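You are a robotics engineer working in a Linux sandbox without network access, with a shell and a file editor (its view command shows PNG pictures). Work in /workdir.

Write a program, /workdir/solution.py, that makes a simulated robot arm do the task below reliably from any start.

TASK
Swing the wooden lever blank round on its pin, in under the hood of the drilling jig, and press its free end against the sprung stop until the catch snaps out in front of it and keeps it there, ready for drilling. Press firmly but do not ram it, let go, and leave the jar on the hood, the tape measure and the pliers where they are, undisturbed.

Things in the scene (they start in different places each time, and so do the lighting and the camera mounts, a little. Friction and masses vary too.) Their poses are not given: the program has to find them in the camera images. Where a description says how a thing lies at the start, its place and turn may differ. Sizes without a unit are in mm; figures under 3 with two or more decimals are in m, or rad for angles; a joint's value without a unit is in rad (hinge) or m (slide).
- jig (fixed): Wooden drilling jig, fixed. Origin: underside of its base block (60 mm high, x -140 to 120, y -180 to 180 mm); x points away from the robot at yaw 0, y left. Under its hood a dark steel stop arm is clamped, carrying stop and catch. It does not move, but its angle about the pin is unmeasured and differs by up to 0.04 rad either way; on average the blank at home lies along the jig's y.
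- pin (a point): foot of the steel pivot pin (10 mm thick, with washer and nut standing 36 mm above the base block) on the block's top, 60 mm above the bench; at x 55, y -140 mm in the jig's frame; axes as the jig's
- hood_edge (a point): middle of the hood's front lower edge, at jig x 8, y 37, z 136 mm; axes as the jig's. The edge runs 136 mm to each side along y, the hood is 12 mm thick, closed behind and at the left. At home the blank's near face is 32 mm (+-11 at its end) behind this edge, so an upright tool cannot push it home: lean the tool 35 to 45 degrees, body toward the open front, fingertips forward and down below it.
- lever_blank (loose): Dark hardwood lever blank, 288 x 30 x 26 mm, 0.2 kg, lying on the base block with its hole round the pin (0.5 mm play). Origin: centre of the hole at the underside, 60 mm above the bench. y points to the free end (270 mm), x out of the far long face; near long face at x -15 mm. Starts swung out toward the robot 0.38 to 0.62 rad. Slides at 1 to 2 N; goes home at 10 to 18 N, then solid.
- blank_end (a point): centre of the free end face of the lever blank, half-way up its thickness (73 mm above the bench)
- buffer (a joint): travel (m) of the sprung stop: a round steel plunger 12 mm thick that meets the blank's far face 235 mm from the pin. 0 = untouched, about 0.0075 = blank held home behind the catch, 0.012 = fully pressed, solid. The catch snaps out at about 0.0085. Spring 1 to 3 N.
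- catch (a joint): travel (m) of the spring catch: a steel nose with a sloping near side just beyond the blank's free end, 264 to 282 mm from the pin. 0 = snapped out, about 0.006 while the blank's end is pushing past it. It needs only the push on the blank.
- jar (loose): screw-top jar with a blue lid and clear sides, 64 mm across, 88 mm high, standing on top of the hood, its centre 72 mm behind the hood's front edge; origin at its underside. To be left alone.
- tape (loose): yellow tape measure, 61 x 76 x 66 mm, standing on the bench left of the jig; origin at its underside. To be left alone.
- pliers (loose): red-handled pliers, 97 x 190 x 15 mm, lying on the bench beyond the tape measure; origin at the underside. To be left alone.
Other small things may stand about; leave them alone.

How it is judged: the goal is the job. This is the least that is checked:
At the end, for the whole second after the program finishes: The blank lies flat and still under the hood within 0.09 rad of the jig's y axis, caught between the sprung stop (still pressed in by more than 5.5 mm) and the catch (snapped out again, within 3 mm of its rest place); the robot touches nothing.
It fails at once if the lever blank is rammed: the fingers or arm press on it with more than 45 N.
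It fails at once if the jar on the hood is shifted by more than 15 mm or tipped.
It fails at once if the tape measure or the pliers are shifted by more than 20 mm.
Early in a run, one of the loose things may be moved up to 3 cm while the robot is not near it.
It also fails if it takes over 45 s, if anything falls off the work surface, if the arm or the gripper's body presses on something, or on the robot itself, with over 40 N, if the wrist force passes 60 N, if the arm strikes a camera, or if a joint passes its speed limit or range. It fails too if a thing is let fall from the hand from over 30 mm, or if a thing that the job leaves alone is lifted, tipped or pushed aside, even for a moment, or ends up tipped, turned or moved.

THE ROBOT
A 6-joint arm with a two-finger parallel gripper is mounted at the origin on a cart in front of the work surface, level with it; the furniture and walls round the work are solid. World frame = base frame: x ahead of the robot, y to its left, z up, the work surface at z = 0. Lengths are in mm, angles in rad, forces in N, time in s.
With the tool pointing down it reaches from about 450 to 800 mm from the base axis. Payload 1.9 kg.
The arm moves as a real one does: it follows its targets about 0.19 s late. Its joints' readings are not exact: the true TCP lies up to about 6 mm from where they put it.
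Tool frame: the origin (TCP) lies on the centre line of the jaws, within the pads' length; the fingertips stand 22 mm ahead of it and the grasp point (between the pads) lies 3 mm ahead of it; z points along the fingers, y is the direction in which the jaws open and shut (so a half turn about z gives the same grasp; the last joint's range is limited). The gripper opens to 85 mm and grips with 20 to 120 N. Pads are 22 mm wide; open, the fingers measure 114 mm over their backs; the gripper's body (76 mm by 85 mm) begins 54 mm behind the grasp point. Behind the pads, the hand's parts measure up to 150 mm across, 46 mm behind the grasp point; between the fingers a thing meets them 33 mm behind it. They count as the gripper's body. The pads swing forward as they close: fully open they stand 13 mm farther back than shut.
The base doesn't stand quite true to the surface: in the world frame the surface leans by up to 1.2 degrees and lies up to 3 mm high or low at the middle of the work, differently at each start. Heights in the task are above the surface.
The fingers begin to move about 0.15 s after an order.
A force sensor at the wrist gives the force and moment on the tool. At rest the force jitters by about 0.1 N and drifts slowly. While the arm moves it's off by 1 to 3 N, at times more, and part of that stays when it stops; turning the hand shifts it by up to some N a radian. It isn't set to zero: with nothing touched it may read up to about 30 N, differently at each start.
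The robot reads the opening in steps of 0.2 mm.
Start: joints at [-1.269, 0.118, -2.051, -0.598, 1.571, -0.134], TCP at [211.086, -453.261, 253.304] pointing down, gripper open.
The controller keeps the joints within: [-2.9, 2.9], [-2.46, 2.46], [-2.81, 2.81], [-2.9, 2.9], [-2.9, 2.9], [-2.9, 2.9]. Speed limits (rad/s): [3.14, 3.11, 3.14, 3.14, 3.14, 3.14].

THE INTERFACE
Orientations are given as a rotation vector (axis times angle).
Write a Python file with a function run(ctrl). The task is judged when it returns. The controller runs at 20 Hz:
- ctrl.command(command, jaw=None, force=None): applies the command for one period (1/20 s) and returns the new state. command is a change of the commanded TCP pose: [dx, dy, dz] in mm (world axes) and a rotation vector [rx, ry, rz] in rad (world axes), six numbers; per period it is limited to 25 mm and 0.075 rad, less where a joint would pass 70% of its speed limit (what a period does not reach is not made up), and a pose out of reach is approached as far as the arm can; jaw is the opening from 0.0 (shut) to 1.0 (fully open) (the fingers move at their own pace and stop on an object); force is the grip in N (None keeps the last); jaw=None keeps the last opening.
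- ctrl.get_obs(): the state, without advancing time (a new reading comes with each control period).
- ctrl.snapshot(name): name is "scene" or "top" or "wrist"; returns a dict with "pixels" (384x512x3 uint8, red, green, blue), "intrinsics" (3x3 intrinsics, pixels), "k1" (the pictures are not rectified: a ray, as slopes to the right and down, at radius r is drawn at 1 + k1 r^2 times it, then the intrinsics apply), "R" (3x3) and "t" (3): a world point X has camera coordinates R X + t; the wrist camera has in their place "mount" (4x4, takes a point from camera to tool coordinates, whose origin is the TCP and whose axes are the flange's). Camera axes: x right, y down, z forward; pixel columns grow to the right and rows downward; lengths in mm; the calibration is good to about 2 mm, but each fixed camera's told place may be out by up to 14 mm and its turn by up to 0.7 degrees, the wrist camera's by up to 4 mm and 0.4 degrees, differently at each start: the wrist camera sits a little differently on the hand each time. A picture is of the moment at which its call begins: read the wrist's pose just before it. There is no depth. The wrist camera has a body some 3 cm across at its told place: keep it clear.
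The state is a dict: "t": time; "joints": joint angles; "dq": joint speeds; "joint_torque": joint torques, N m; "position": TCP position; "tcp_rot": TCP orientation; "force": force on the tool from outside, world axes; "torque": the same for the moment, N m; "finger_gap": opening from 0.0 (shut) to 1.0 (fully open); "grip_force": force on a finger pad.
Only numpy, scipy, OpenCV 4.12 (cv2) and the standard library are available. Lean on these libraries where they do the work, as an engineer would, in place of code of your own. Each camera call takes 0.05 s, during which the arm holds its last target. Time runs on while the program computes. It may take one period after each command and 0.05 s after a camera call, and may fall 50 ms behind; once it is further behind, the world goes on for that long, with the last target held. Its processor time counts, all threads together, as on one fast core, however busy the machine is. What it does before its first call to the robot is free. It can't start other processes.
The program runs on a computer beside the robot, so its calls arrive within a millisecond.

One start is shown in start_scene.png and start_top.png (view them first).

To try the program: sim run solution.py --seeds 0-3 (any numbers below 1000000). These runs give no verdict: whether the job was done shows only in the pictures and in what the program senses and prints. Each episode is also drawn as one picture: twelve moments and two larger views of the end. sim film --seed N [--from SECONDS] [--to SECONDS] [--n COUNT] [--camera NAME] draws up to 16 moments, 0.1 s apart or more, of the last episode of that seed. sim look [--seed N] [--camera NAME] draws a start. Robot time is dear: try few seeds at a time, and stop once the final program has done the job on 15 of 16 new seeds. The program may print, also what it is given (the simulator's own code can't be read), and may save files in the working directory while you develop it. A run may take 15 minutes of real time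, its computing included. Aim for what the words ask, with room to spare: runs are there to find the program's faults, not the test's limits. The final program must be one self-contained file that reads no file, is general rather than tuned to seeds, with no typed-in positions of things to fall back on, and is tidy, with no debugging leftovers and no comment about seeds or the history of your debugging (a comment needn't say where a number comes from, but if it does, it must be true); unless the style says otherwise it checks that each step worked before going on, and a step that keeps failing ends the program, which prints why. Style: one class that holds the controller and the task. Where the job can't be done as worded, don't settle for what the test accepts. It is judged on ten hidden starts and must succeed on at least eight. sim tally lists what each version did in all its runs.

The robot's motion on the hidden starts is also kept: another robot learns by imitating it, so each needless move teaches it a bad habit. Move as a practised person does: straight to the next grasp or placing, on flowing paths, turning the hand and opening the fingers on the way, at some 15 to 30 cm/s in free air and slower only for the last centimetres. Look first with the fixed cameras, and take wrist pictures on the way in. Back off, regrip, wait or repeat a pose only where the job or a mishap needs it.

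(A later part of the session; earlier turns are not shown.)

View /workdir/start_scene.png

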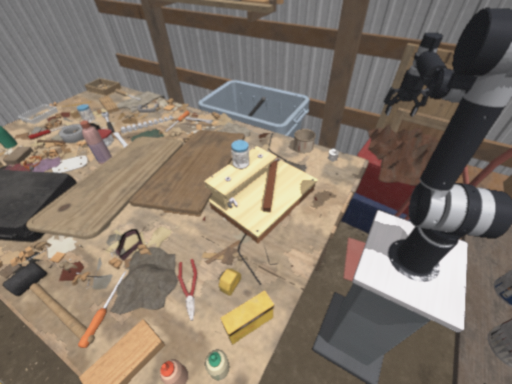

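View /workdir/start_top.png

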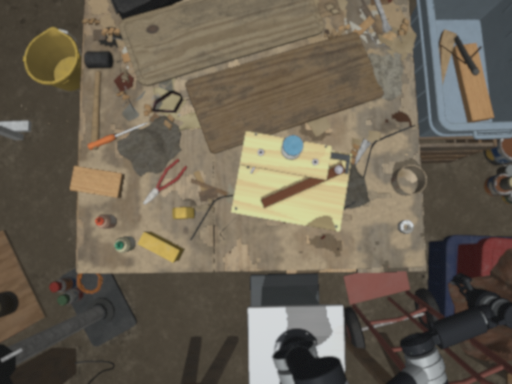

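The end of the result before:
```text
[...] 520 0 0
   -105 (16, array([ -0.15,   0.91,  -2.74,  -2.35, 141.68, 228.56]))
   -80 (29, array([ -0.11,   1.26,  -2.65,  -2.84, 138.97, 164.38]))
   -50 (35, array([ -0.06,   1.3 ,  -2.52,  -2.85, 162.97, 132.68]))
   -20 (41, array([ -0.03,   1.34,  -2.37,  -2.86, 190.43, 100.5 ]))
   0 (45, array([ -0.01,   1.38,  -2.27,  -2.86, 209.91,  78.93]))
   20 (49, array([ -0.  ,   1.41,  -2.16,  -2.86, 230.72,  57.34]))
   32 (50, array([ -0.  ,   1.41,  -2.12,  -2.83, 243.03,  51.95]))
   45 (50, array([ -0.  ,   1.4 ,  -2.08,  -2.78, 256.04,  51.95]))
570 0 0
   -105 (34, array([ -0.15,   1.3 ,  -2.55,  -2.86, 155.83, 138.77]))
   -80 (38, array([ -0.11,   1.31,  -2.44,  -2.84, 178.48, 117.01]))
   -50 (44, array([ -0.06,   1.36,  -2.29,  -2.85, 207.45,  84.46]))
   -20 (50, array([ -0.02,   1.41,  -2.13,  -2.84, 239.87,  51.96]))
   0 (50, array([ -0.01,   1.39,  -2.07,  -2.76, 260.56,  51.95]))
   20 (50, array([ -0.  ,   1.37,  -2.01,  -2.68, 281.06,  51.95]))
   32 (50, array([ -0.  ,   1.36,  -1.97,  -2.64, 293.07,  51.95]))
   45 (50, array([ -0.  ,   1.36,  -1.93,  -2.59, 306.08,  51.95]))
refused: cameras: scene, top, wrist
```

```bash
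cd /workdir; cat > solution.py <<'E'
"""Swing the lever blank home under the jig's hood and press it in behind the catch.

The top camera finds the jig, wrist pictures taken on the way in refine its pose, the shut
fingertips sweep the blank round its pin, and the wrist force tells when it is home.
Units: mm, rad, N, s. A pose is a 4x4 matrix. "Swing" is an angle about the pin,
0 along the jig's y axis and positive out toward the robot.
"""
import cv2
import numpy as np
from scipy.optimize import brentq, least_squares
from scipy.spatial.transform import Rotation

DT = 0.05

# The jig, in its own frame.
BLOCK_TOP, HOOD_TOP = 60.0, 148.0
BLOCK_FRONT, BLOCK_BACK, BLOCK_SIDE = -140.0, 120.0, 180.0
HOOD_FRONT, HOOD_RIGHT, HOOD_LEFT = 8.0, -99.0, 173.0
PIN = np.array([55.0, -140.0, BLOCK_TOP])
BLANK_HALF_WIDTH, BLANK_HEIGHT = 15.0, 26.0
# Edges with the bench behind them: (axis across the edge, inward sign, place, span, height).
BLOCK_EDGES = [(0, 1, BLOCK_FRONT, (-BLOCK_SIDE, BLOCK_SIDE), BLOCK_TOP),
               (1, 1, -BLOCK_SIDE, (BLOCK_FRONT, 40.0), BLOCK_TOP),
               (1, -1, BLOCK_SIDE, (BLOCK_FRONT, 0.0), BLOCK_TOP)]
HOOD_EDGES = [(0, -1, BLOCK_BACK, (HOOD_RIGHT, HOOD_LEFT), HOOD_TOP),
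              (1, -1, HOOD_LEFT, (HOOD_FRONT, BLOCK_BACK), HOOD_TOP)]

# The arm's links, fitted to its joint and TCP readings, and the hand.
SHOULDER_HEIGHT, UPPER_ARM, FOREARM = 263.6, 357.0, 290.1
WRIST_LINK, WRIST_OFFSET, TOOL_LENGTH = 213.8, 66.8, 201.5
TIP_AHEAD, PAD_HALF_WIDTH = 22.0, 11.0
MIN_WRIST_RADIUS, MIN_JOINT_4 = 145.0, -2.85

# The push.
PUSH_RADIUS = 210.0
TIP_HEIGHT = 12.5            # middle of the fingertips above the block
FULL_LEAN = np.radians(44)
RUN_UP = 0.12                # swing between the blank and the place where the fingers come down
SLOW_SWING, LAST_SWING = 0.12, -0.11
PRESS_FORCE = 27.0
FREE_SPEED, SWEEP_SPEED, PRESS_SPEED = 280.0, 130.0, 22.0
ACCELERATION, JOINT_SPEED = 500.0, 1.5


class TaskError(Exception):
    """A step failed for good."""


def pose_of(position, rotvec):
    pose = np.eye(4)
    pose[:3, :3] = Rotation.from_rotvec(rotvec).as_matrix()
    pose[:3, 3] = position
    return pose


def transform(pose, points):
    return points @ pose[:3, :3].T + pose[:3, 3]


def turn_between(start, end):
    """Rotation vector, in world axes, that takes one pose's orientation to another's."""
    return Rotation.from_matrix(end[:3, :3] @ start[:3, :3].T).as_rotvec()


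def blend(start, end, share):
    pose = pose_of(np.zeros(3), share * turn_between(start, end)) @ start
    pose[:3, 3] = start[:3, 3] + share * (end[:3, 3] - start[:3, 3])
    return pose


def arm_shape(pose):
    """Joints 1 to 4 for a TCP pose, and how far out from the base axis joint 4 lies."""
    axis = pose[:3, 2]
    wrist = pose[:3, 3] - TOOL_LENGTH * axis
    q1 = np.arctan2(wrist[1], wrist[0]) - np.arcsin(WRIST_OFFSET / np.hypot(*wrist[:2]))
    outward = np.array([np.cos(q1), np.sin(q1), 0.0])
    pitch = np.arctan2(-axis[2], axis @ outward)
    out = wrist @ outward - WRIST_LINK * np.sin(pitch)
    up = wrist[2] - WRIST_LINK * np.cos(pitch) - SHOULDER_HEIGHT
    cosine = (out ** 2 + up ** 2 - UPPER_ARM ** 2 - FOREARM ** 2) / (2 * UPPER_ARM * FOREARM)
    bend = np.arccos(np.clip(cosine, -1, 1))
    q2 = np.arctan2(out, up) - np.arctan2(FOREARM * np.sin(bend), UPPER_ARM + FOREARM * np.cos(bend))
    return np.array([q1, q2, -bend, pitch - q2 - bend]), out


def project(view, points):
    """Pixels at which world points are drawn in a view."""
    local = points @ view["R"].T + view["t"]
    slope = local[..., :2] / np.maximum(local[..., 2:], 1.0)
    radius2 = np.minimum((slope ** 2).sum(-1, keepdims=True), 1.5)
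    matrix = view["intrinsics"]
    return slope * (1 + view["k1"] * radius2) * np.diag(matrix)[:2] + matrix[:2, 2]


def sample(view, channel, points):
    """Values of a view's channel at a 2-D array of world points, NaN where they are unseen."""
    pixels = project(view, points).astype(np.float32)
    return cv2.remap(view[channel], pixels, None, cv2.INTER_LINEAR, borderValue=np.nan)


def seen_mean(values, axis):
    """Mean of the seen values along an axis, NaN where most are unseen."""
    count = np.isfinite(values).sum(axis)
    return np.nansum(values, axis) / np.where(count > 0.4 * values.shape[axis], count, np.nan)


class LeverTask:
    def __init__(self, ctrl):
        self.ctrl = ctrl
        self.obs = ctrl.get_obs()
        self.target = self.tcp()
        self.speed = 0.0
        self.force_zero = self.obs["force"].copy()
        self.jig = None
        self.swing = None
        self.sightings = []

    # ------------------------------------------------------------------ seeing

    def tcp(self):
        return pose_of(self.obs["position"], self.obs["tcp_rot"])

    def look(self, name):
        """A picture with its camera's pose, and its brightness and redness channels."""
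        self.obs = self.ctrl.get_obs()
        view = dict(self.ctrl.snapshot(name))
        rgb = view["pixels"].astype(np.float32)
        total = rgb[..., 0] + rgb[..., 1] + 20
        if name == "wrist":
            to_camera = np.linalg.inv(self.tcp() @ view["mount"])
            view["R"], view["t"] = to_camera[:3, :3], to_camera[:3, 3]
            total[248:, 255:370] = total[310:, 120:] = np.nan      # the shut hand
        view["bright"] = np.log(total)
        view["red"] = (rgb[..., 0] - rgb[..., 1]) / total
        return view

    @staticmethod
    def search_jig(view):
        """Best match of the jig's pale outline over the bench: its pose and mean edge contrast."""
        cell, size, middle = 4.0, 220, np.array([600.0, 0.0, 0.0])
        ticks = (np.arange(size) - size / 2) * cell
        x, y = np.meshgrid(ticks, ticks, indexing="ij")
        planes = {z: np.nan_to_num(sample(view, "bright", middle + np.dstack([x, y, 0 * x + z])))
                  for z in (BLOCK_TOP, HOOD_TOP)}
        edges = BLOCK_EDGES + HOOD_EDGES
        best, pose = -np.inf, None
        for yaw in np.arange(-0.51, 0.52, 0.03):
            turn = cv2.getRotationMatrix2D((size / 2, size / 2), -np.degrees(yaw), 1)
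            turned = {z: cv2.warpAffine(plane, turn, (size, size), borderMode=cv2.BORDER_REPLICATE)
                      for z, plane in planes.items()}
            score = 0
            for axis, sign, place, span, z in edges:
                step = np.clip(2 * sign * np.gradient(turned[z], axis=axis), -0.2, 0.2)
                box = [1, 1]
                box[axis] = int(np.ptp(span) / cell)
                shift = (-round(place / cell), -round(np.mean(span) / cell))
                score = score + np.roll(cv2.boxFilter(step, -1, box, normalize=False), shift, (axis, 1 - axis))
            i, j = np.unravel_index(score.argmax(), score.shape)
            if score[i, j] > best:
                best = score[i, j]
                pose = pose_of(middle, [0, 0, yaw]) @ pose_of([ticks[i], ticks[j], 0], np.zeros(3))
        return pose, best * cell / sum(np.ptp(edge[3]) for edge in edges)

    def measure_swing(self, view):
        """Swing of the reddish blank in a view, or None if it does not show."""
        swings = np.arange(-0.25, 0.95, 0.004)[:, None]
        along = np.linspace(150, 255, 22)

        def redness(across):
            x = across * np.cos(swings) - along * np.sin(swings)
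            y = across * np.sin(swings) + along * np.cos(swings)
            points = PIN + np.dstack([x, y, 0 * x + BLANK_HEIGHT])
            return seen_mean(sample(view, "red", transform(self.jig, points)), 1)

        top = np.mean([redness(across) for across in (-11, -4, 4, 9, 13)], 0)
        behind = np.mean([redness(across) for across in (17, 21, 26)], 0)
        contrast = np.nan_to_num(top - behind)
        return swings[contrast.argmax(), 0] if contrast.max() > 0.03 else None

    def edge_profiles(self, view, offsets):
        """Short pieces of the block's outline: middles, inward normals, brightness step by offset."""
        middles, normals, profiles = [], [], []
        for axis, sign, place, span, z in BLOCK_EDGES:
            normal, tangent = sign * np.eye(3)[axis], np.eye(3)[1 - axis]
            for along in np.arange(span[0] + 15, span[1] - 10, 22):
                middle = place * np.eye(3)[axis] + along * tangent + [0, 0, z]
                patch = middle + offsets[:, None, None] * normal + np.linspace(-10, 10, 11)[:, None] * tangent
                level = sample(view, "bright", transform(self.jig, patch)).mean(1)
                middles.append(middle)
                normals.append(normal)
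                profiles.append(np.nan_to_num(np.gradient(level, offsets)))
        return np.array(middles), np.array(normals), np.array(profiles)

    def align_jig(self, view):
        """Slide and turn the jig's pose to where the block's outline best matches a wrist view."""
        offsets = np.arange(-54.0, 55.0)
        middles, normals, profiles = self.edge_profiles(view, offsets)
        profiles = cv2.blur(np.clip(profiles, -0.06, 0.06), (3, 1))
        slides = np.arange(-40.0, 41.0, 2.0)
        moves = np.stack(np.meshgrid(slides, slides, np.arange(-0.05, 0.051, 0.01)), -1).reshape(-1, 3)
        effect = np.column_stack([normals[:, :2], np.cross(middles, normals)[:, 2]])
        index = np.rint(moves @ effect.T - offsets[0]).astype(int)
        x, y, yaw = moves[profiles[np.arange(len(middles)), index].sum(1).argmax()]
        self.jig = self.jig @ pose_of([x, y, 0], [0, 0, yaw])

    def sight_edges(self, view):
        """Where the block's outline shows: model points, and the planes through the camera they lie in."""
        offsets = np.arange(-6.0, 6.1, 0.5)
        middles, normals, profiles = self.edge_profiles(view, offsets)
        peak = profiles.argmax(1)
        found = (profiles.max(1) > 0.03) & (peak > 1) & (peak < len(offsets) - 2)
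        weight = np.clip(profiles - 0.5 * profiles.max(1, keepdims=True), 0, None)[found]
        weight *= np.abs(offsets - offsets[peak[found], None]) <= 2
        middles, normals = middles[found], normals[found]
        seen = transform(self.jig, middles + normals * (weight @ offsets / weight.sum(1))[:, None])
        eye = -view["R"].T @ view["t"]
        planes = np.cross(seen - eye, np.cross(normals, [0, 0, 1]) @ self.jig[:3, :3].T)
        planes /= np.linalg.norm(planes, axis=1, keepdims=True)
        return np.column_stack([middles, planes, planes @ eye])

    def fit_jig(self, sightings):
        """Fit the jig's pose, height and tilt included. Returns how many sightings agree with it."""
        rows = np.vstack(sightings)

        def misfit(x):
            gaps = (transform(pose_of(x[:3], x[3:]), rows[:, :3]) * rows[:, 3:6]).sum(1) - rows[:, 6]
            return np.r_[gaps / 0.5, x[2] / 8, x[3:5] / 0.015, (x[:2] - self.jig[:2, 3]) / 30]

        guess = np.r_[self.jig[:3, 3], turn_between(np.eye(4), self.jig)]
        fit = least_squares(misfit, guess, loss="cauchy", f_scale=1.5, x_scale=[1, 1, 1, 0.005, 0.005, 0.005],
                            max_nfev=12)
        self.jig = pose_of(fit.x[:3], fit.x[3:])
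        return int((np.abs(fit.fun[:len(rows)]) < 2.5).sum())

    def refine(self):
        """Take a wrist picture and improve the jig's pose and the blank's swing from it."""
        view = self.look("wrist")
        if not self.sightings:
            self.align_jig(view)
        for _ in range(2):
            sightings = self.sightings + [self.sight_edges(view)]
            self.agreeing = self.fit_jig(sightings)
        self.sightings = sightings
        swing = self.measure_swing(view)
        if swing is not None:
            self.swing = swing

    # ------------------------------------------------------------------ moving

    @staticmethod
    def hand_pose(jig, tip, lean):
        """TCP pose that puts the fingertips at a point of the jig, leaning in toward the hood."""
        s, c = np.sin(lean), np.cos(lean)
        pose = np.eye(4)
        pose[:3, :3] = [[c, 0, s], [0, -1, 0], [s, 0, -c]]
        pose[:3, 3] = tip - TIP_AHEAD * pose[:3, 2]
        return jig @ pose

    @staticmethod
    def tip_at(swing):
        """Fingertip point that just touches a blank at this swing."""
        face = [-BLANK_HALF_WIDTH - PAD_HALF_WIDTH * np.cos(FULL_LEAN), PUSH_RADIUS, TIP_HEIGHT]
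        return transform(pose_of(PIN, [0, 0, swing]), np.array(face))

    def best_lean(self, tip):
        """The full lean, or as much of it as the arm allows this close to its base."""
        def room(lean):
            joints, wrist_radius = arm_shape(self.hand_pose(self.jig, tip, lean))
            return min(joints[3] - MIN_JOINT_4, (wrist_radius - MIN_WRIST_RADIUS) / 100)

        if room(FULL_LEAN) >= 0:
            return FULL_LEAN
        if room(-0.3) < 0:
            raise TaskError("the jig stands too close to the robot")
        return brentq(room, -0.3, FULL_LEAN, xtol=1e-3)

    def move_to(self, pose):
        """Command a pose for one period, with the fingers shut."""
        step = np.r_[pose[:3, 3] - self.target[:3, 3], turn_between(self.target, pose)]
        self.obs = self.ctrl.command(step, jaw=0.0, force=60)
        self.target = pose

    def advance(self, path, u, speed, periods=1.0):
        """Go one step along path(u), 0 <= u <= 1, within the limits on acceleration and joint speed."""
        here, ahead = path(u), path(u + 1e-3)
        length = np.linalg.norm(ahead[:3, 3] - here[:3, 3]) / 1e-3
        joint_travel = np.abs(arm_shape(ahead)[0] - arm_shape(here)[0]).max() / 1e-3
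        self.speed = min(speed, self.speed + ACCELERATION * DT, JOINT_SPEED * length / joint_travel)
        u = min(1.0, u + self.speed * DT * periods / length)
        self.move_to(path(u))
        return u

    @staticmethod
    def braking(distance, end_speed):
        """Speed from which the hand slows gently to end_speed within the distance."""
        return np.sqrt(end_speed ** 2 + ACCELERATION * max(distance, 0.0))

    def force(self):
        """Force on the hand in the jig's axes."""
        return self.jig[:3, :3].T @ (self.obs["force"] - self.force_zero)

    # ------------------------------------------------------------------ the job

    def find_jig(self):
        for _ in range(3):
            view = self.look("top")
            self.jig, contrast = self.search_jig(view)
            self.swing = self.measure_swing(view)
            if contrast > 0.06 and self.swing is not None:
                return
        raise TaskError("the top camera does not show the jig with its blank")

    def landing_pose(self):
        tip = self.tip_at(self.swing + RUN_UP)
        return self.hand_pose(self.jig, tip, self.best_lean(tip))

    def approach(self):
        """One curve over the bench and down in front of the blank, re-aimed by wrist pictures."""
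        start = self.target
        aim = goal = self.landing_pose()

        def path(u):
            end = aim[:3, 3]
            corners = [start[:3, 3], end + [-15, -110, 240], end + [0, 0, 230], end]
            pose = blend(start, aim, 1 - max(0.0, 1 - u / 0.9) ** 2)
            pose[:3, 3] = np.array([(1 - u) ** 3, 3 * u * (1 - u) ** 2, 3 * u * u * (1 - u), u ** 3]) @ corners
            return pose

        u, pictures, was_due = 0.0, [0.55, 0.67, 0.79, 0.89], False
        while u < 1:
            due = bool(pictures) and u >= pictures[0]
            aim = blend(aim, goal, 0.3)
            left = np.linalg.norm(aim[:3, 3] - self.target[:3, 3])
            # The steps round a picture are longer, to make up for the period it takes.
            u = self.advance(path, u, min(FREE_SPEED, self.braking(left - 8, 45)), 1.4 if due or was_due else 1)
            if due:
                pictures.pop(0)
                self.refine()
                goal = self.landing_pose()
            was_due = due

    def push(self):
        first = self.swing + RUN_UP
        knots = [LAST_SWING, -0.03, 0.1, first]
        leans = [self.best_lean(self.tip_at(max(swing, -0.03))) for swing in knots]

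        def swing_at(u):
            return first + u * (LAST_SWING - first)

        def path(u):
            return self.hand_pose(self.jig, self.tip_at(swing_at(u)), np.interp(swing_at(u), knots, leans))

        self.force_zero = self.obs["force"].copy()
        u = 0.0
        while u < 1:
            push = -self.force()[0]
            if push > PRESS_FORCE - 3:
                break
            speed = min(SWEEP_SPEED, self.braking((swing_at(u) - SLOW_SWING) * PUSH_RADIUS, PRESS_SPEED))
            if swing_at(u) < SLOW_SWING:
                speed = min(speed, PRESS_SPEED * (1 - push / PRESS_FORCE))
            u = self.advance(path, u, speed)
        self.home, self.lean = swing_at(u), np.interp(swing_at(u), knots, leans)

    def withdraw(self):
        start, tip = self.target, self.tip_at(self.home) + [-60, 0, 30]
        end = self.hand_pose(self.jig, tip, self.best_lean(tip))
        u, self.speed = 0.0, 0.0
        while u < 1:
            left = np.linalg.norm(end[:3, 3] - self.target[:3, 3])
            u = self.advance(lambda v: blend(start, end, v), u, self.braking(left, 20))

    def run(self):
        self.find_jig()
        self.approach()
        self.push()
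        self.withdraw()


def run(ctrl):
    try:
        LeverTask(ctrl).run()
    except TaskError as error:
        print("Stopped:", error)
E
cat > devtail.py <<'E'

import pickle,time
class Dev(LeverTask):
    def __init__(s,c):
        s.log=[];s.views=[];s.phase='';super().__init__(c)
    def look(s,n):
        v=super().look(n); s.views.append((n,s.obs,{k:x for k,x in v.items() if k not in('bright','red')},s.jig)); return v
    def move_to(s,p):
        super().move_to(p); s.log.append((s.phase,s.obs,p,s.jig,s.force()))
    def refine(s):
        t=time.process_time();super().refine()
        print('refine t=%.2f'%s.obs['t'],s.jig[:3,3],turn_between(np.eye(4),s.jig),'swing %.3f'%s.swing,s.agreeing,[len(x) for x in s.sightings],'%.3f'%(time.process_time()-t))
    def tipj(s):
        return transform(np.linalg.inv(s.jig)@s.tcp(),np.array([0,0,22.]))
    def probe(s,d,lim=5,n=100):
        for _ in range(6): s.move_to(s.target)
        z=s.force().copy(); d=np.array(d,float); t0=s.target
        for i in range(n):
            p=s.target.copy();p[:3,3]+=s.jig[:3,:3]@d; s.move_to(p)
            if np.linalg.norm(s.force()-z)>lim: break
        print('probe',d,i,s.tipj(),s.force()-z)
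        t1=s.target
        for i in range(1,6): s.move_to(blend(t1,t0,i/5))
    def save(s):
        pickle.dump(dict(log=s.log,views=s.views),open('/workdir/d/r%d_%d.pkl'%tuple(s.log[0][3][:2,3]),'wb'))
np.set_printoptions(precision=3,suppress=True,linewidth=160)
E
cat > t1.py <<'E'
def run(ctrl):
    s=Dev(ctrl); s.find_jig(); print('top',s.jig[:3,3],s.swing)
    s.phase='app';s.approach()
    s.phase='probe';s.probe([0,0,-.3],3)
    s.save()
E
cat > sim_offline.py <<'E'
import pickle,glob,numpy as np,sys
import solution as S
np.set_printoptions(precision=3,suppress=True,linewidth=160)
class C:
    def get_obs(s): return s.o
    def snapshot(s,n): return s.v
for f in sorted(glob.glob('d/e*.pkl')):
    e=pickle.load(open(f,'rb'));c=C();c.o=e['log'][0][0];c.v=e['top'];T=S.LeverTask(c);T.find_jig();print(T.jig[:3,3],T.swing)
    for o,v in e['pics'][2:]:
        c.o,c.v=o,v;T.refine();print('  ',T.jig[:3,3],S.turn_between(np.eye(4),T.jig),T.swing,T.agreeing,[len(x) for x in T.sightings])
E
python3 sim_offline.py
```

```text
[491.603  52.25    0.   ] 0.39000000000000057
   [482.342  43.589  -4.037] [-0.001  0.004 -0.173] 0.4060000000000006 28 [28]
   [482.46   43.348  -4.946] [ 0.007  0.002 -0.173] 0.4020000000000006 54 [28, 27]
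   [482.847  43.118  -4.724] [ 0.009 -0.003 -0.173] 0.4020000000000006 75 [28, 27, 23]
   [482.74   42.792  -5.059] [ 0.014 -0.003 -0.173] 0.4020000000000006 79 [28, 27, 23, 6]
   [482.639  42.609  -5.227] [ 0.018 -0.002 -0.173] 0.4060000000000006 83 [28, 27, 23, 6, 6]
   [482.526  42.535  -5.361] [ 0.02  -0.    -0.173] 0.3980000000000006 88 [28, 27, 23, 6, 6, 6]
   [482.454  42.491  -5.448] [ 0.021  0.001 -0.173] 0.3980000000000006 94 [28, 27, 23, 6, 6, 6, 6]
[521.82  -40.594   0.   ] -0.06599999999999984
   [516.234 -44.091   1.892] [-0.    -0.002 -0.198] 0.5700000000000007 26 [27]
   [516.063 -44.537   0.383] [ 0.002 -0.001 -0.198] 0.5700000000000007 53 [27, 28]
   [516.007 -44.817  -0.118] [ 0.005 -0.    -0.197] 0.5700000000000007 74 [27, 28, 24]
   [515.924 -45.224  -0.678] [ 0.008 -0.001 -0.198] 0.5620000000000007 81 [27, 28, 24, 7]
   [515.836 -45.469  -1.29 ] [ 0.006 -0.001 -0.197] 0.5620000000000007 85 [27, 28, 24, 7, 7]
   [515.761 -45.597  -1.698] [ 0.005 -0.    -0.197] 0.5580000000000007 89 [27, 28, 24, 7, 7, 7]
   [515.688 -45.665  -1.939] [ 0.004  0.001 -0.197] 0.5620000000000007 96 [27, 28, 24, 7, 7, 7, 7]
[554.563   3.929   0.   ] 0.47400000000000064
   [565.386 -15.593  -0.552] [-0.001  0.013  0.174] 0.48600000000000065 27 [27]
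   [564.99  -15.851  -1.451] [0.004 0.017 0.175] 0.48600000000000065 56 [27, 30]
   [564.945 -16.092  -1.657] [0.006 0.017 0.175] 0.49000000000000066 73 [27, 30, 18]
   [565.102 -16.631  -1.768] [0.022 0.017 0.176] 0.48600000000000065 83 [27, 30, 18, 10]
   [565.166 -16.972  -1.814] [0.031 0.018 0.176] 0.48600000000000065 86 [27, 30, 18, 10, 8]
   [565.201 -17.094  -1.88 ] [0.034 0.018 0.176] 0.48200000000000065 91 [27, 30, 18, 10, 8, 7]
   [565.233 -17.155  -1.963] [0.034 0.018 0.176] 0.48200000000000065 98 [27, 30, 18, 10, 8, 7, 7]
```

```bash
cd /workdir; cat > an1.py <<'E'
import pickle,glob,numpy as np,sys,cv2
import solution as S
from scipy.optimize import least_squares
np.set_printoptions(precision=3,suppress=True,linewidth=160)
class C:
    def get_obs(s): return s.o
    def snapshot(s,n): return s.v
ims=[]
for f in sorted(glob.glob('d/e*.pkl')):
    e=pickle.load(open(f,'rb'));c=C();c.o=e['log'][0][0];c.v=e['top'];T=S.LeverTask(c);T.find_jig()
    c.o,c.v=e['pics'][3];T.refine();J0=T.jig
    ts=np.array([l[0]['t'] for l in e['log']])
    data=[]
    for o,v in e['pics']:
        c.o,c.v=o,v;view=T.look('wrist');T.jig=J0
        rows=T.sight_edges(view)
        n=T.fit_jig([rows]);print('  single',T.jig[:3,3],S.turn_between(np.eye(4),T.jig),n,len(rows))
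        i=np.argmin(abs(ts-o['t']));op=e['log'][i-1][0]
        data.append((rows[:,:3],rows[:,3:6]@view['R'].T,S.pose_of(op['position'],op['tcp_rot']),T.tcp(),v['mount']))
    for usem,uset in((0,0),(1,0),(0,1),(1,1)):
        def res(x):
            r=[]
            for P,N,A,B,M in data:
                W=S.blend(A,B,1+uset*x[12])@M@S.pose_of(usem*x[6:9],usem*x[9:12])
                r.append((S.transform(np.linalg.inv(W)@S.pose_of(x[:3],x[3:6]),P)*N).sum(1)/.3)
            return np.r_[np.concatenate(r),x[6:9]/2,x[9:12]/.004,x[12]]
        s=least_squares(res,np.r_[J0[:3,3],S.turn_between(np.eye(4),J0),np.zeros(7)],loss='cauchy',x_scale='jac')
        print(usem,uset,'%.1f'%s.cost,s.x)
    J=S.pose_of(s.x[:3],s.x[3:6]);x=s.x
    for k in (3,5,8):
        o,v=e['pics'][k];P,N,A,B,M=data[k];W=np.linalg.inv(S.blend(A,B,1+x[12])@M@S.pose_of(x[6:9],x[9:12]));v=dict(v,R=W[:3,:3],t=W[:3,3])
        X,Y=np.meshgrid(np.arange(130,-160,-.66),np.arange(200,-200,-.66),indexing='ij')
        im=cv2.remap(v['pixels'][:,:,::-1].copy(),S.project(v,S.transform(J,np.dstack([X,Y,np.where(X>-5,148,60)]))).astype(np.float32),None,1)
        for a in(-140,8): im[int((130-a)/.66),::4]=(0,0,255)
        for a in(-180,180,173,-99): im[::4,int((200-a)/.66)]=(0,0,255)
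        ims.append(im)
cv2.imwrite('z.png',cv2.vconcat([cv2.hconcat(ims[i:i+3]) for i in(0,3,6)]))
E
python3 an1.py
```

View /workdir/z.png

```text
  single [482.109  41.013   0.117] [ 0.     0.001 -0.174] 20 20
  single [482.54   43.302   0.931] [ 0.     0.001 -0.173] 23 23
  single [482.362  43.586  -3.953] [-0.001  0.003 -0.173] 28 28
  single [482.878  43.346  -5.026] [ 0.002  0.001 -0.171] 26 27
  single [483.654  42.58   -4.62 ] [ 0.01  -0.011 -0.17 ] 22 23
  single [482.37   40.353  -0.019] [ 0.     0.    -0.175] 5 5
  single [482.355  40.259   0.057] [ 0.     0.    -0.176] 6 6
  single [482.325  40.071   0.165] [ 0.     0.    -0.178] 6 6
  single [482.332  40.114   0.118] [ 0.     0.    -0.178] 6 6
0 0 68.1 [482.189  42.793  -6.736  -0.003   0.003  -0.173   0.      0.      0.      0.      0.      0.      0.   ]
1 0 47.5 [484.948  42.513  -5.447   0.015   0.002  -0.176  -0.317  -1.637   0.179   0.002  -0.      0.002   0.   ]
0 1 51.1 [481.757  42.217  -5.487   0.012   0.007  -0.174   0.      0.      0.      0.      0.      0.     -0.096]
1 1 47.2 [484.069  42.41   -5.446   0.015   0.002  -0.175  -0.173  -0.953   0.272   0.002  -0.001   0.     -0.042]
  single [516.108 -45.498   0.175] [-0.    -0.002 -0.199] 20 20
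  single [516.045 -44.504   0.751] [-0.001 -0.    -0.199] 21 21
  single [516.841 -44.332   2.93 ] [ 0.    -0.013 -0.198] 27 27
  single [516.15  -44.663   0.264] [ 0.    -0.002 -0.198] 27 28
  single [515.842 -45.253  -1.223] [ 0.001  0.002 -0.196] 24 24
  single [515.391 -46.502   0.037] [ 0.     0.    -0.199] 7 7
  single [515.288 -46.766   0.011] [ 0.     0.    -0.198] 7 7
  single [515.139 -46.835   0.013] [ 0.     0.    -0.199] 7 7
  single [514.96  -46.86    0.011] [ 0.     0.    -0.199] 7 7
0 0 62.6 [515.759 -45.542  -2.366  -0.007   0.002  -0.197   0.      0.      0.      0.      0.      0.      0.   ]
1 0 29.1 [518.012 -48.839  -0.275   0.016  -0.002  -0.205   0.626  -2.403   0.293   0.002   0.004   0.007   0.   ]
0 1 61.3 [515.507 -45.839  -1.854  -0.002   0.002  -0.198   0.      0.      0.      0.      0.      0.     -0.044]
1 1 28.5 [517.235 -48.602   0.205   0.015  -0.005  -0.203   0.174  -0.867   0.126   0.004   0.004   0.003  -0.057]
  single [567.191 -16.085  -0.288] [-0.002  0.001  0.173] 20 21
  single [566.133 -15.659   0.551] [-0.     0.     0.174] 21 21
  single [565.41  -15.598  -0.515] [-0.001  0.013  0.174] 27 27
  single [564.947 -15.968  -1.634] [0.001 0.014 0.174] 29 30
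  single [565.133 -16.129  -2.281] [-0.     0.005  0.174] 18 18
  single [565.019 -17.753   0.074] [0.    0.002 0.172] 10 10
  single [565.272 -17.959   0.221] [0.    0.002 0.171] 8 8
  single [564.675 -18.104  -0.023] [0.    0.    0.169] 7 7
  single [564.689 -18.107   0.046] [ 0.    -0.     0.169] 7 7
0 0 85.5 [564.374 -16.549  -3.485  -0.009   0.028   0.175   0.      0.      0.      0.      0.      0.      0.   ]
1 0 28.3 [566.326 -20.502  -1.9     0.007   0.016   0.167   2.857  -1.411  -0.02    0.      0.002   0.008   0.   ]
0 1 58.2 [564.409 -17.919  -1.37    0.01    0.02    0.172   0.      0.      0.      0.      0.      0.     -0.15 ]
1 1 28.2 [566.125 -20.112  -1.744   0.007   0.016   0.168   2.435  -1.278  -0.043   0.      0.001   0.006  -0.022]
```

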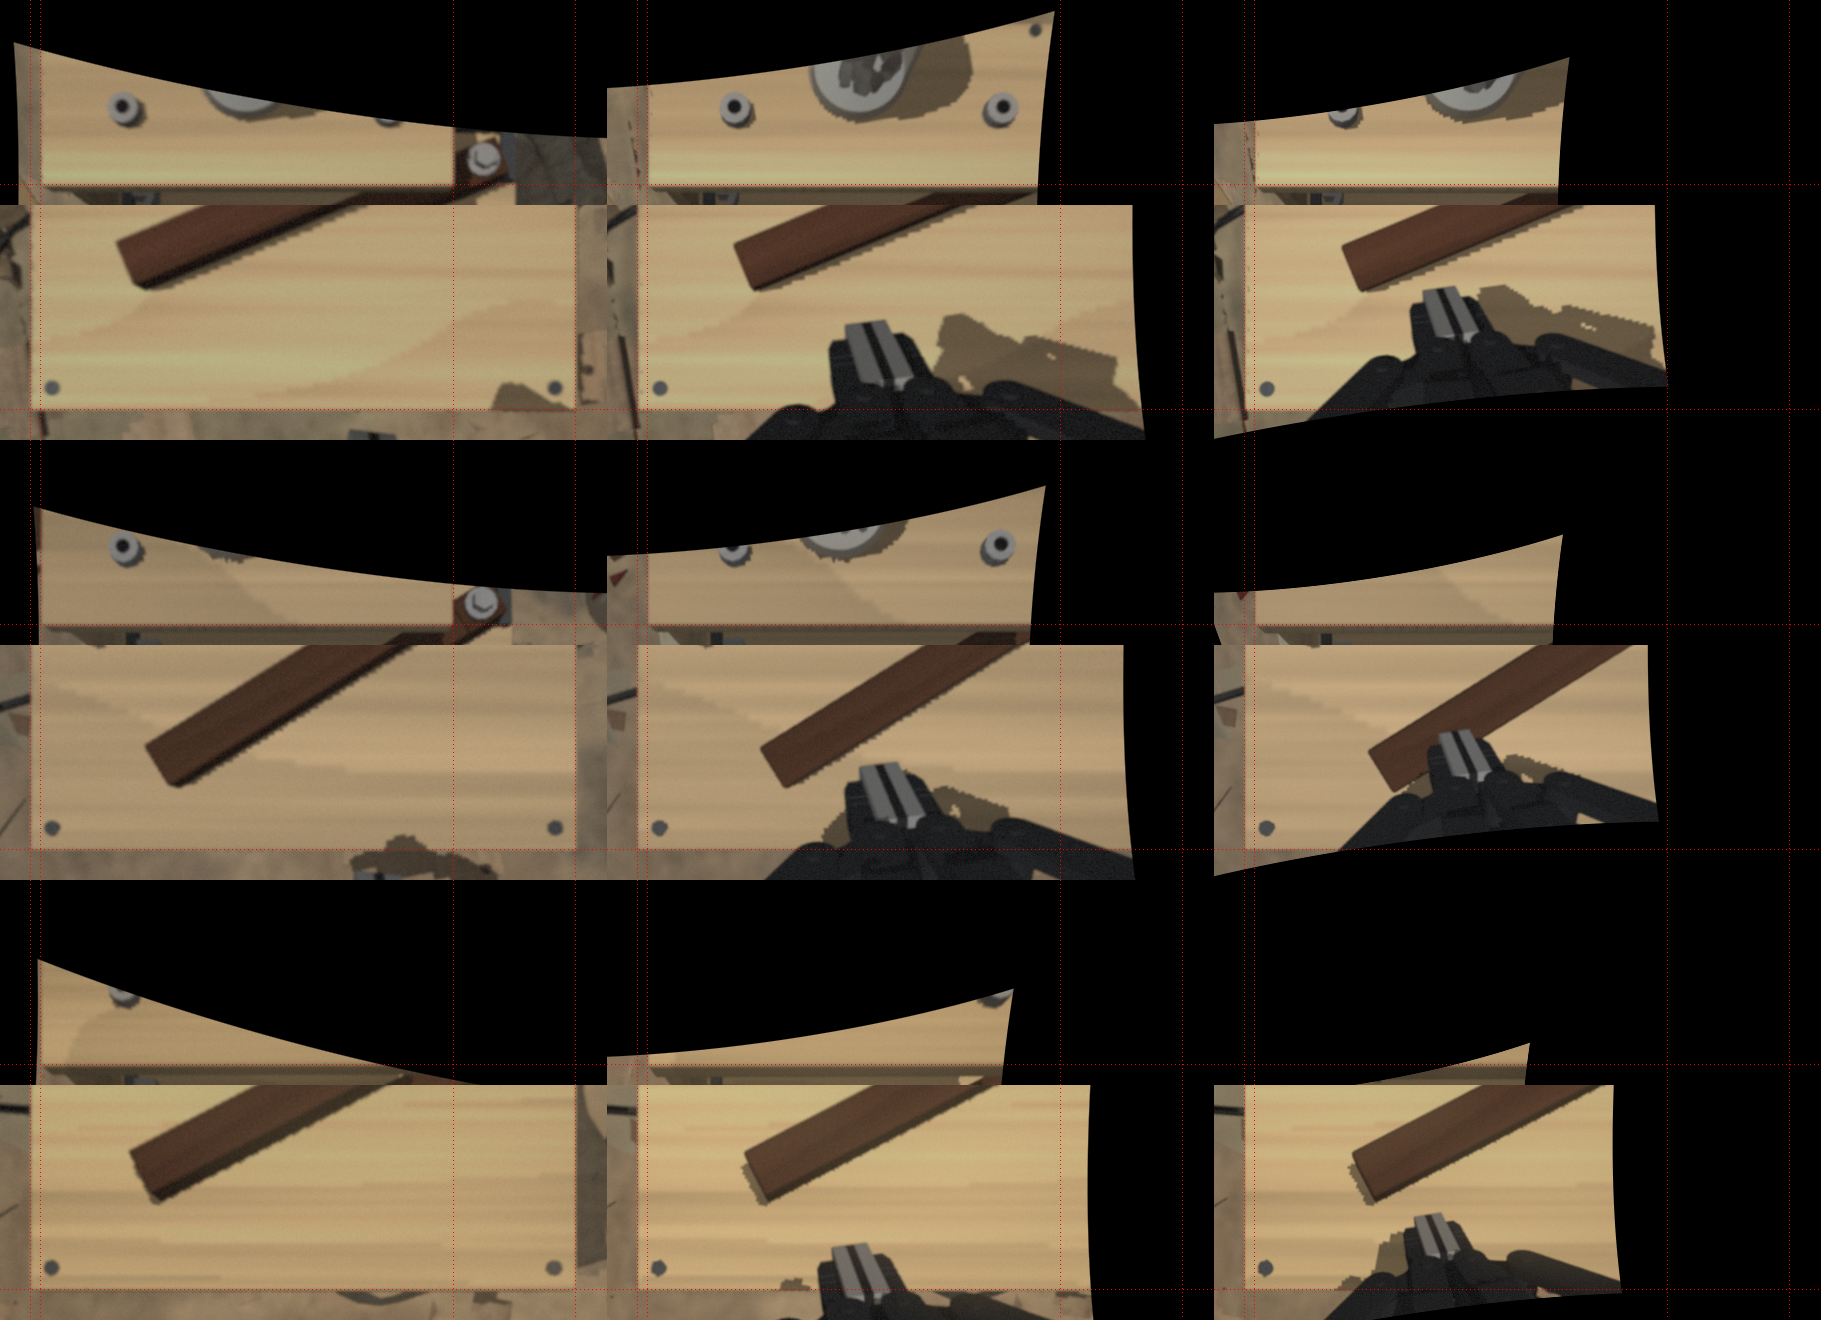

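```bash
cd /workdir; python3 - <<'E'
s=open('solution.py').read()
def rep(a,b):
    global s
    assert s.count(a)==1,a
    s=s.replace(a,b)
a=s.index('# Edges with the bench');b=s.index("# The arm's links")
s=s[:a]+'''# Edges that are pale on their inner side: (axis across the edge, inward sign, place, span, height).
SHARED_EDGES = [(0, 1, BLOCK_FRONT, (-BLOCK_SIDE, BLOCK_SIDE), BLOCK_TOP),
                (1, 1, -BLOCK_SIDE, (BLOCK_FRONT, 40.0), BLOCK_TOP),
                (1, -1, BLOCK_SIDE, (BLOCK_FRONT, 0.0), BLOCK_TOP),
                (1, -1, HOOD_LEFT, (HOOD_FRONT, BLOCK_BACK), HOOD_TOP)]
TOP_EDGES = SHARED_EDGES + [(0, -1, BLOCK_BACK, (HOOD_RIGHT, HOOD_LEFT), HOOD_TOP)]
WRIST_EDGES = SHARED_EDGES + [(0, 1, HOOD_FRONT, (HOOD_RIGHT, HOOD_LEFT), HOOD_TOP)]

'''+s[b:]
rep("        edges = BLOCK_EDGES + HOOD_EDGES\n","")
rep("span, z in edges:","span, z in TOP_EDGES:")
rep("for edge in edges)","for edge in TOP_EDGES)")
rep("span, z in BLOCK_EDGES:","span, z in WRIST_EDGES:")
rep("        self.sightings = []\n","        self.sightings = []\n        self.mount_error = np.zeros(6)\n")
rep('''            to_camera = np.linalg.inv(self.tcp() @ view["mount"])
            view["R"], view["t"] = to_camera[:3, :3], to_camera[:3, 3]
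''','''            view["told"] = self.tcp() @ view["mount"]
            self.place_camera(view)
''')
rep('''    @staticmethod
    def search_jig''','''    def place_camera(self, view):
        """Set a wrist view's pose from the told one and the mount's error as fitted so far."""
        to_camera = np.linalg.inv(view["told"] @ pose_of(*self.mount_error.reshape(2, 3)))
        view["R"], view["t"] = to_camera[:3, :3], to_camera[:3, 3]

    @staticmethod
    def search_jig''')
rep("np.arange(-0.25, 0.95, 0.004)","np.arange(0.15, 0.9, 0.004)")
rep("np.nan_to_num(top - behind)","np.nan_to_num(top - np.fmax(behind, redness(-36)))")
a=s.index('        eye = -view["R"]');b=s.index("    def refine")
s=s[:a]+'''        tangents = np.cross(normals, [0, 0, 1]) @ (view["R"] @ self.jig[:3, :3]).T
        planes = np.cross(seen @ view["R"].T + view["t"], tangents)
        return np.linalg.inv(view["told"]), middles, planes / np.linalg.norm(planes, axis=1, keepdims=True)

    def fit_jig(self, sightings):
        """Fit the jig's pose and the wrist mount's error. Returns how many edge pieces agree."""
        def misfit(x):
            jig, unmount = pose_of(x[:3], x[3:6]), np.linalg.inv(pose_of(x[6:9], x[9:]))
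            gaps = [(transform(unmount @ to_camera @ jig, points) * planes).sum(1) / 0.5
                    for to_camera, points, planes in sightings]
            return np.concatenate(gaps + [(x - expected) / spread])

        guess = np.r_[self.jig[:3, 3], turn_between(np.eye(4), self.jig), self.mount_error]
        expected = guess * [1, 1, 0, 0, 0, 1, 0, 0, 0, 0, 0, 0]
        spread = np.array([30, 30, 6, 0.012, 0.012, 0.1, 1.5, 1.5, 1.5, 0.003, 0.003, 0.003])
        fit = least_squares(misfit, guess, loss="cauchy", f_scale=2, x_scale=spread, max_nfev=7)
        self.jig, self.mount_error = pose_of(fit.x[:3], fit.x[3:6]), fit.x[6:]
        return int((np.abs(fit.fun[:-len(guess)]) < 2.5).sum())

'''+s[b:]
rep("self.agreeing = self.fit_jig(sightings)\n","self.agreeing = self.fit_jig(sightings)\n            self.place_camera(view)\n")
open('solution.py','w').write(s)
E
sed -i 's/\[len(x) for x in \(.\).sightings\]/[len(x[1]) for x in \1.sightings],\1.mount_error/' sim_offline.py devtail.py
python3 sim_offline.py
cat > t1.py <<'E'
def run(ctrl):
    s=Dev(ctrl); s.find_jig(); print('top',s.jig[:3,3],s.swing)
    s.phase='app';s.approach()
    s.phase='probe';s.probe([0,0,-.25],3)
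    s.phase='push';s.speed=0
    try:
        s.push(); print('home',s.home,np.degrees(s.lean),s.tipj(),s.obs['joints'])
        s.phase='hold'
        for _ in range(6): s.move_to(s.target)
        s.phase='back'
        for _ in range(8):
            p=s.target.copy();p[:3,3]-=s.jig[:3,0];s.move_to(p)
        s.phase='probe';s.probe([0,0,-.25],3);s.probe([0,0,.3],3,70)
        s.phase='out';s.withdraw();s.look('wrist')
    finally: s.save()
E
cat solution.py devtail.py t1.py > dev.py; sim run dev.py --seeds 1,3
```

```text
[491.603  52.25    0.   ] 0.39000000000000024
   [482.619  43.502  -4.097] [ 0.004 -0.006 -0.174] 0.40200000000000025 36 [36] [-0.024 -0.002 -0.253 -0.     0.    -0.   ]
   [485.224  42.677  -4.282] [ 0.015 -0.007 -0.175] 0.39800000000000024 77 [36, 42] [-0.811 -1.408 -0.586  0.002  0.     0.002]
   [485.766  42.293  -4.031] [ 0.016 -0.011 -0.175] 0.39800000000000024 112 [36, 42, 38] [-0.655 -2.09  -0.517  0.001  0.     0.002]
   [485.039  41.855  -4.563] [ 0.017 -0.008 -0.176] 0.40200000000000025 130 [36, 42, 38, 19] [ 0.193 -2.811 -0.274 -0.002 -0.     0.003]
   [485.033  42.11   -4.704] [ 0.018 -0.007 -0.175] 0.40200000000000025 148 [36, 42, 38, 19, 17] [ 0.302 -3.239 -0.235 -0.003 -0.001  0.002]
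   [485.09   42.226  -4.752] [ 0.018 -0.006 -0.175] 0.39800000000000024 164 [36, 42, 38, 19, 17, 16] [ 0.393 -3.3   -0.204 -0.003 -0.001  0.002]
   [485.11   42.253  -4.788] [ 0.019 -0.006 -0.175] 0.39800000000000024 179 [36, 42, 38, 19, 17, 16, 15] [ 0.465 -3.265 -0.177 -0.002 -0.002  0.002]
[521.82  -40.594   0.   ] 0.5540000000000004
   [516.429 -44.659   1.582] [ 0.011 -0.012 -0.198] 0.5660000000000004 35 [35] [ 0.009  0.003  0.097 -0.     0.001  0.   ]
   [518.992 -46.721   0.7  ] [ 0.014 -0.007 -0.2  ] 0.5620000000000004 76 [35, 43] [-0.266 -2.138 -0.123  0.003  0.002  0.001]
   [519.65  -47.153   0.704] [ 0.014 -0.005 -0.201] 0.5620000000000004 113 [35, 43, 38] [-0.666 -3.172 -0.285  0.002  0.003  0.002]
   [519.63  -47.258   0.653] [ 0.015 -0.005 -0.201] 0.5620000000000004 131 [35, 43, 38, 19] [-0.533 -3.346 -0.264  0.002  0.003  0.002]
   [519.493 -47.411   0.647] [ 0.014 -0.005 -0.201] 0.5620000000000004 148 [35, 43, 38, 19, 17] [-0.59  -3.286 -0.291  0.002  0.003  0.003]
   [519.286 -47.544   0.618] [ 0.014 -0.004 -0.201] 0.5380000000000004 165 [35, 43, 38, 19, 17, 17] [-0.611 -3.183 -0.304  0.002  0.004  0.003]
   [519.159 -47.621   0.597] [ 0.014 -0.004 -0.201] 0.5660000000000004 180 [35, 43, 38, 19, 17, 17, 15] [-0.605 -3.128 -0.307  0.002  0.004  0.003]
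[554.563   3.929   0.   ] 0.4780000000000003
   [566.083 -15.765  -0.911] [0.01  0.007 0.175] 0.4860000000000003 33 [33] [-0.005 -0.001 -0.056  0.001  0.    -0.   ]
   [567.375 -18.052  -1.321] [0.003 0.008 0.175] 0.4860000000000003 75 [33, 43] [ 0.868 -1.259  0.121  0.002  0.003 -0.001]
   [567.282 -18.425  -1.445] [0.002 0.009 0.174] 0.4860000000000003 106 [33, 43, 31] [ 0.823 -1.389  0.081  0.002  0.004 -0.   ]
   [567.06  -18.674  -1.523] [0.001 0.01  0.174] 0.4860000000000003 126 [33, 43, 31, 20] [ 0.901 -1.515  0.016  0.001  0.004  0.   ]
   [566.952 -18.624  -1.564] [-0.     0.011  0.173] 0.4860000000000003 140 [33, 43, 31, 20, 14] [ 0.813 -1.571 -0.017  0.001  0.004  0.   ]
   [566.987 -18.517  -1.6  ] [0.    0.011 0.174] 0.4860000000000003 150 [33, 43, 31, 20, 14, 10] [ 0.88  -1.732 -0.006  0.     0.004  0.   ]
   [567.029 -18.454  -1.619] [0.001 0.011 0.174] 0.4860000000000003 159 [33, 43, 31, 20, 14, 10, 9] [ 0.942 -1.81   0.01   0.     0.003  0.   ]
seed 1: stopped at 3.09 s: the arm or the gripper's body pressed on something with over 40 N (3.09 s)
  peaks (forces smoothed over 0.04 s; joint_speed as a share of its limit): {'wrist_N': 0.79, 'joint_speed': 0.54}
  printed:
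    top [554.563   3.929   0.   ] 0.4780000000000003
    refine t=2.00 [565.939 -15.759  -1.028] [0.005 0.005 0.176] swing 0.490 36 [37] [-0.005 -0.012 -0.063  0.     0.    -0.   ] 0.098
    refine t=2.25 [567.782 -18.643  -1.885] [0.003 0.01  0.175] swing 0.486 71 [37, 35] [ 1.131 -1.584  0.389  0.003  0.003 -0.   ] 0.054
    refine t=2.50 [567.636 -19.069  -2.11 ] [0.002 0.012 0.174] swing 0.482 102 [37, 35, 31] [ 1.419 -1.569  0.521  0.003  0.003 -0.   ] 0.036
    refine t=2.75 [567.444 -18.988  -2.263] [0.002 0.013 0.174] swing 0.490 126 [37, 35, 31, 24] [ 1.881 -1.696  0.615  0.002  0.002  0.   ] 0.042
seed 3: stopped at 8.05 s: the arm or the gripper's body pressed on something with over 40 N (8.05 s)
  peaks (forces smoothed over 0.04 s; joint_speed as a share of its limit): {'wrist_N': 6.66, 'joint_speed': 0.51}
  printed:
    top [464.724 -16.141   0.   ] 0.40600000000000025
    refine t=1.90 [467.144  -9.34   -5.079] [ 0.017 -0.017  0.022] swing 0.426 32 [34] [-0.003  0.061 -0.264 -0.001  0.001  0.   ] 0.079
    refine t=2.10 [469.098  -9.858  -4.378] [ 0.011 -0.02   0.023] swing 0.422 68 [34, 36] [ 0.058 -1.01  -0.466  0.001  0.001  0.   ] 0.050
    refine t=2.30 [470.639 -10.224  -4.333] [ 0.009 -0.022  0.023] swing 0.418 103 [34, 36, 35] [-0.117 -1.664 -0.519  0.003  0.002  0.001] 0.047
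    refine t=2.55 [470.646 -10.358  -4.31 ] [ 0.008 -0.023  0.023] swing 0.418 128 [34, 36, 35, 25] [-0.145 -1.533 -0.515  0.004  0.002  0.002] 0.051
    probe [ 0.    0.   -0.25] 68 [-72.351  26.567  61.272] [-1.094  0.24   3.26 ]
seed 1 drawn, picture: /workdir/pics/film_13_1.png
seed 3 drawn, picture: /workdir/pics/film_13_3.png
2 run
```

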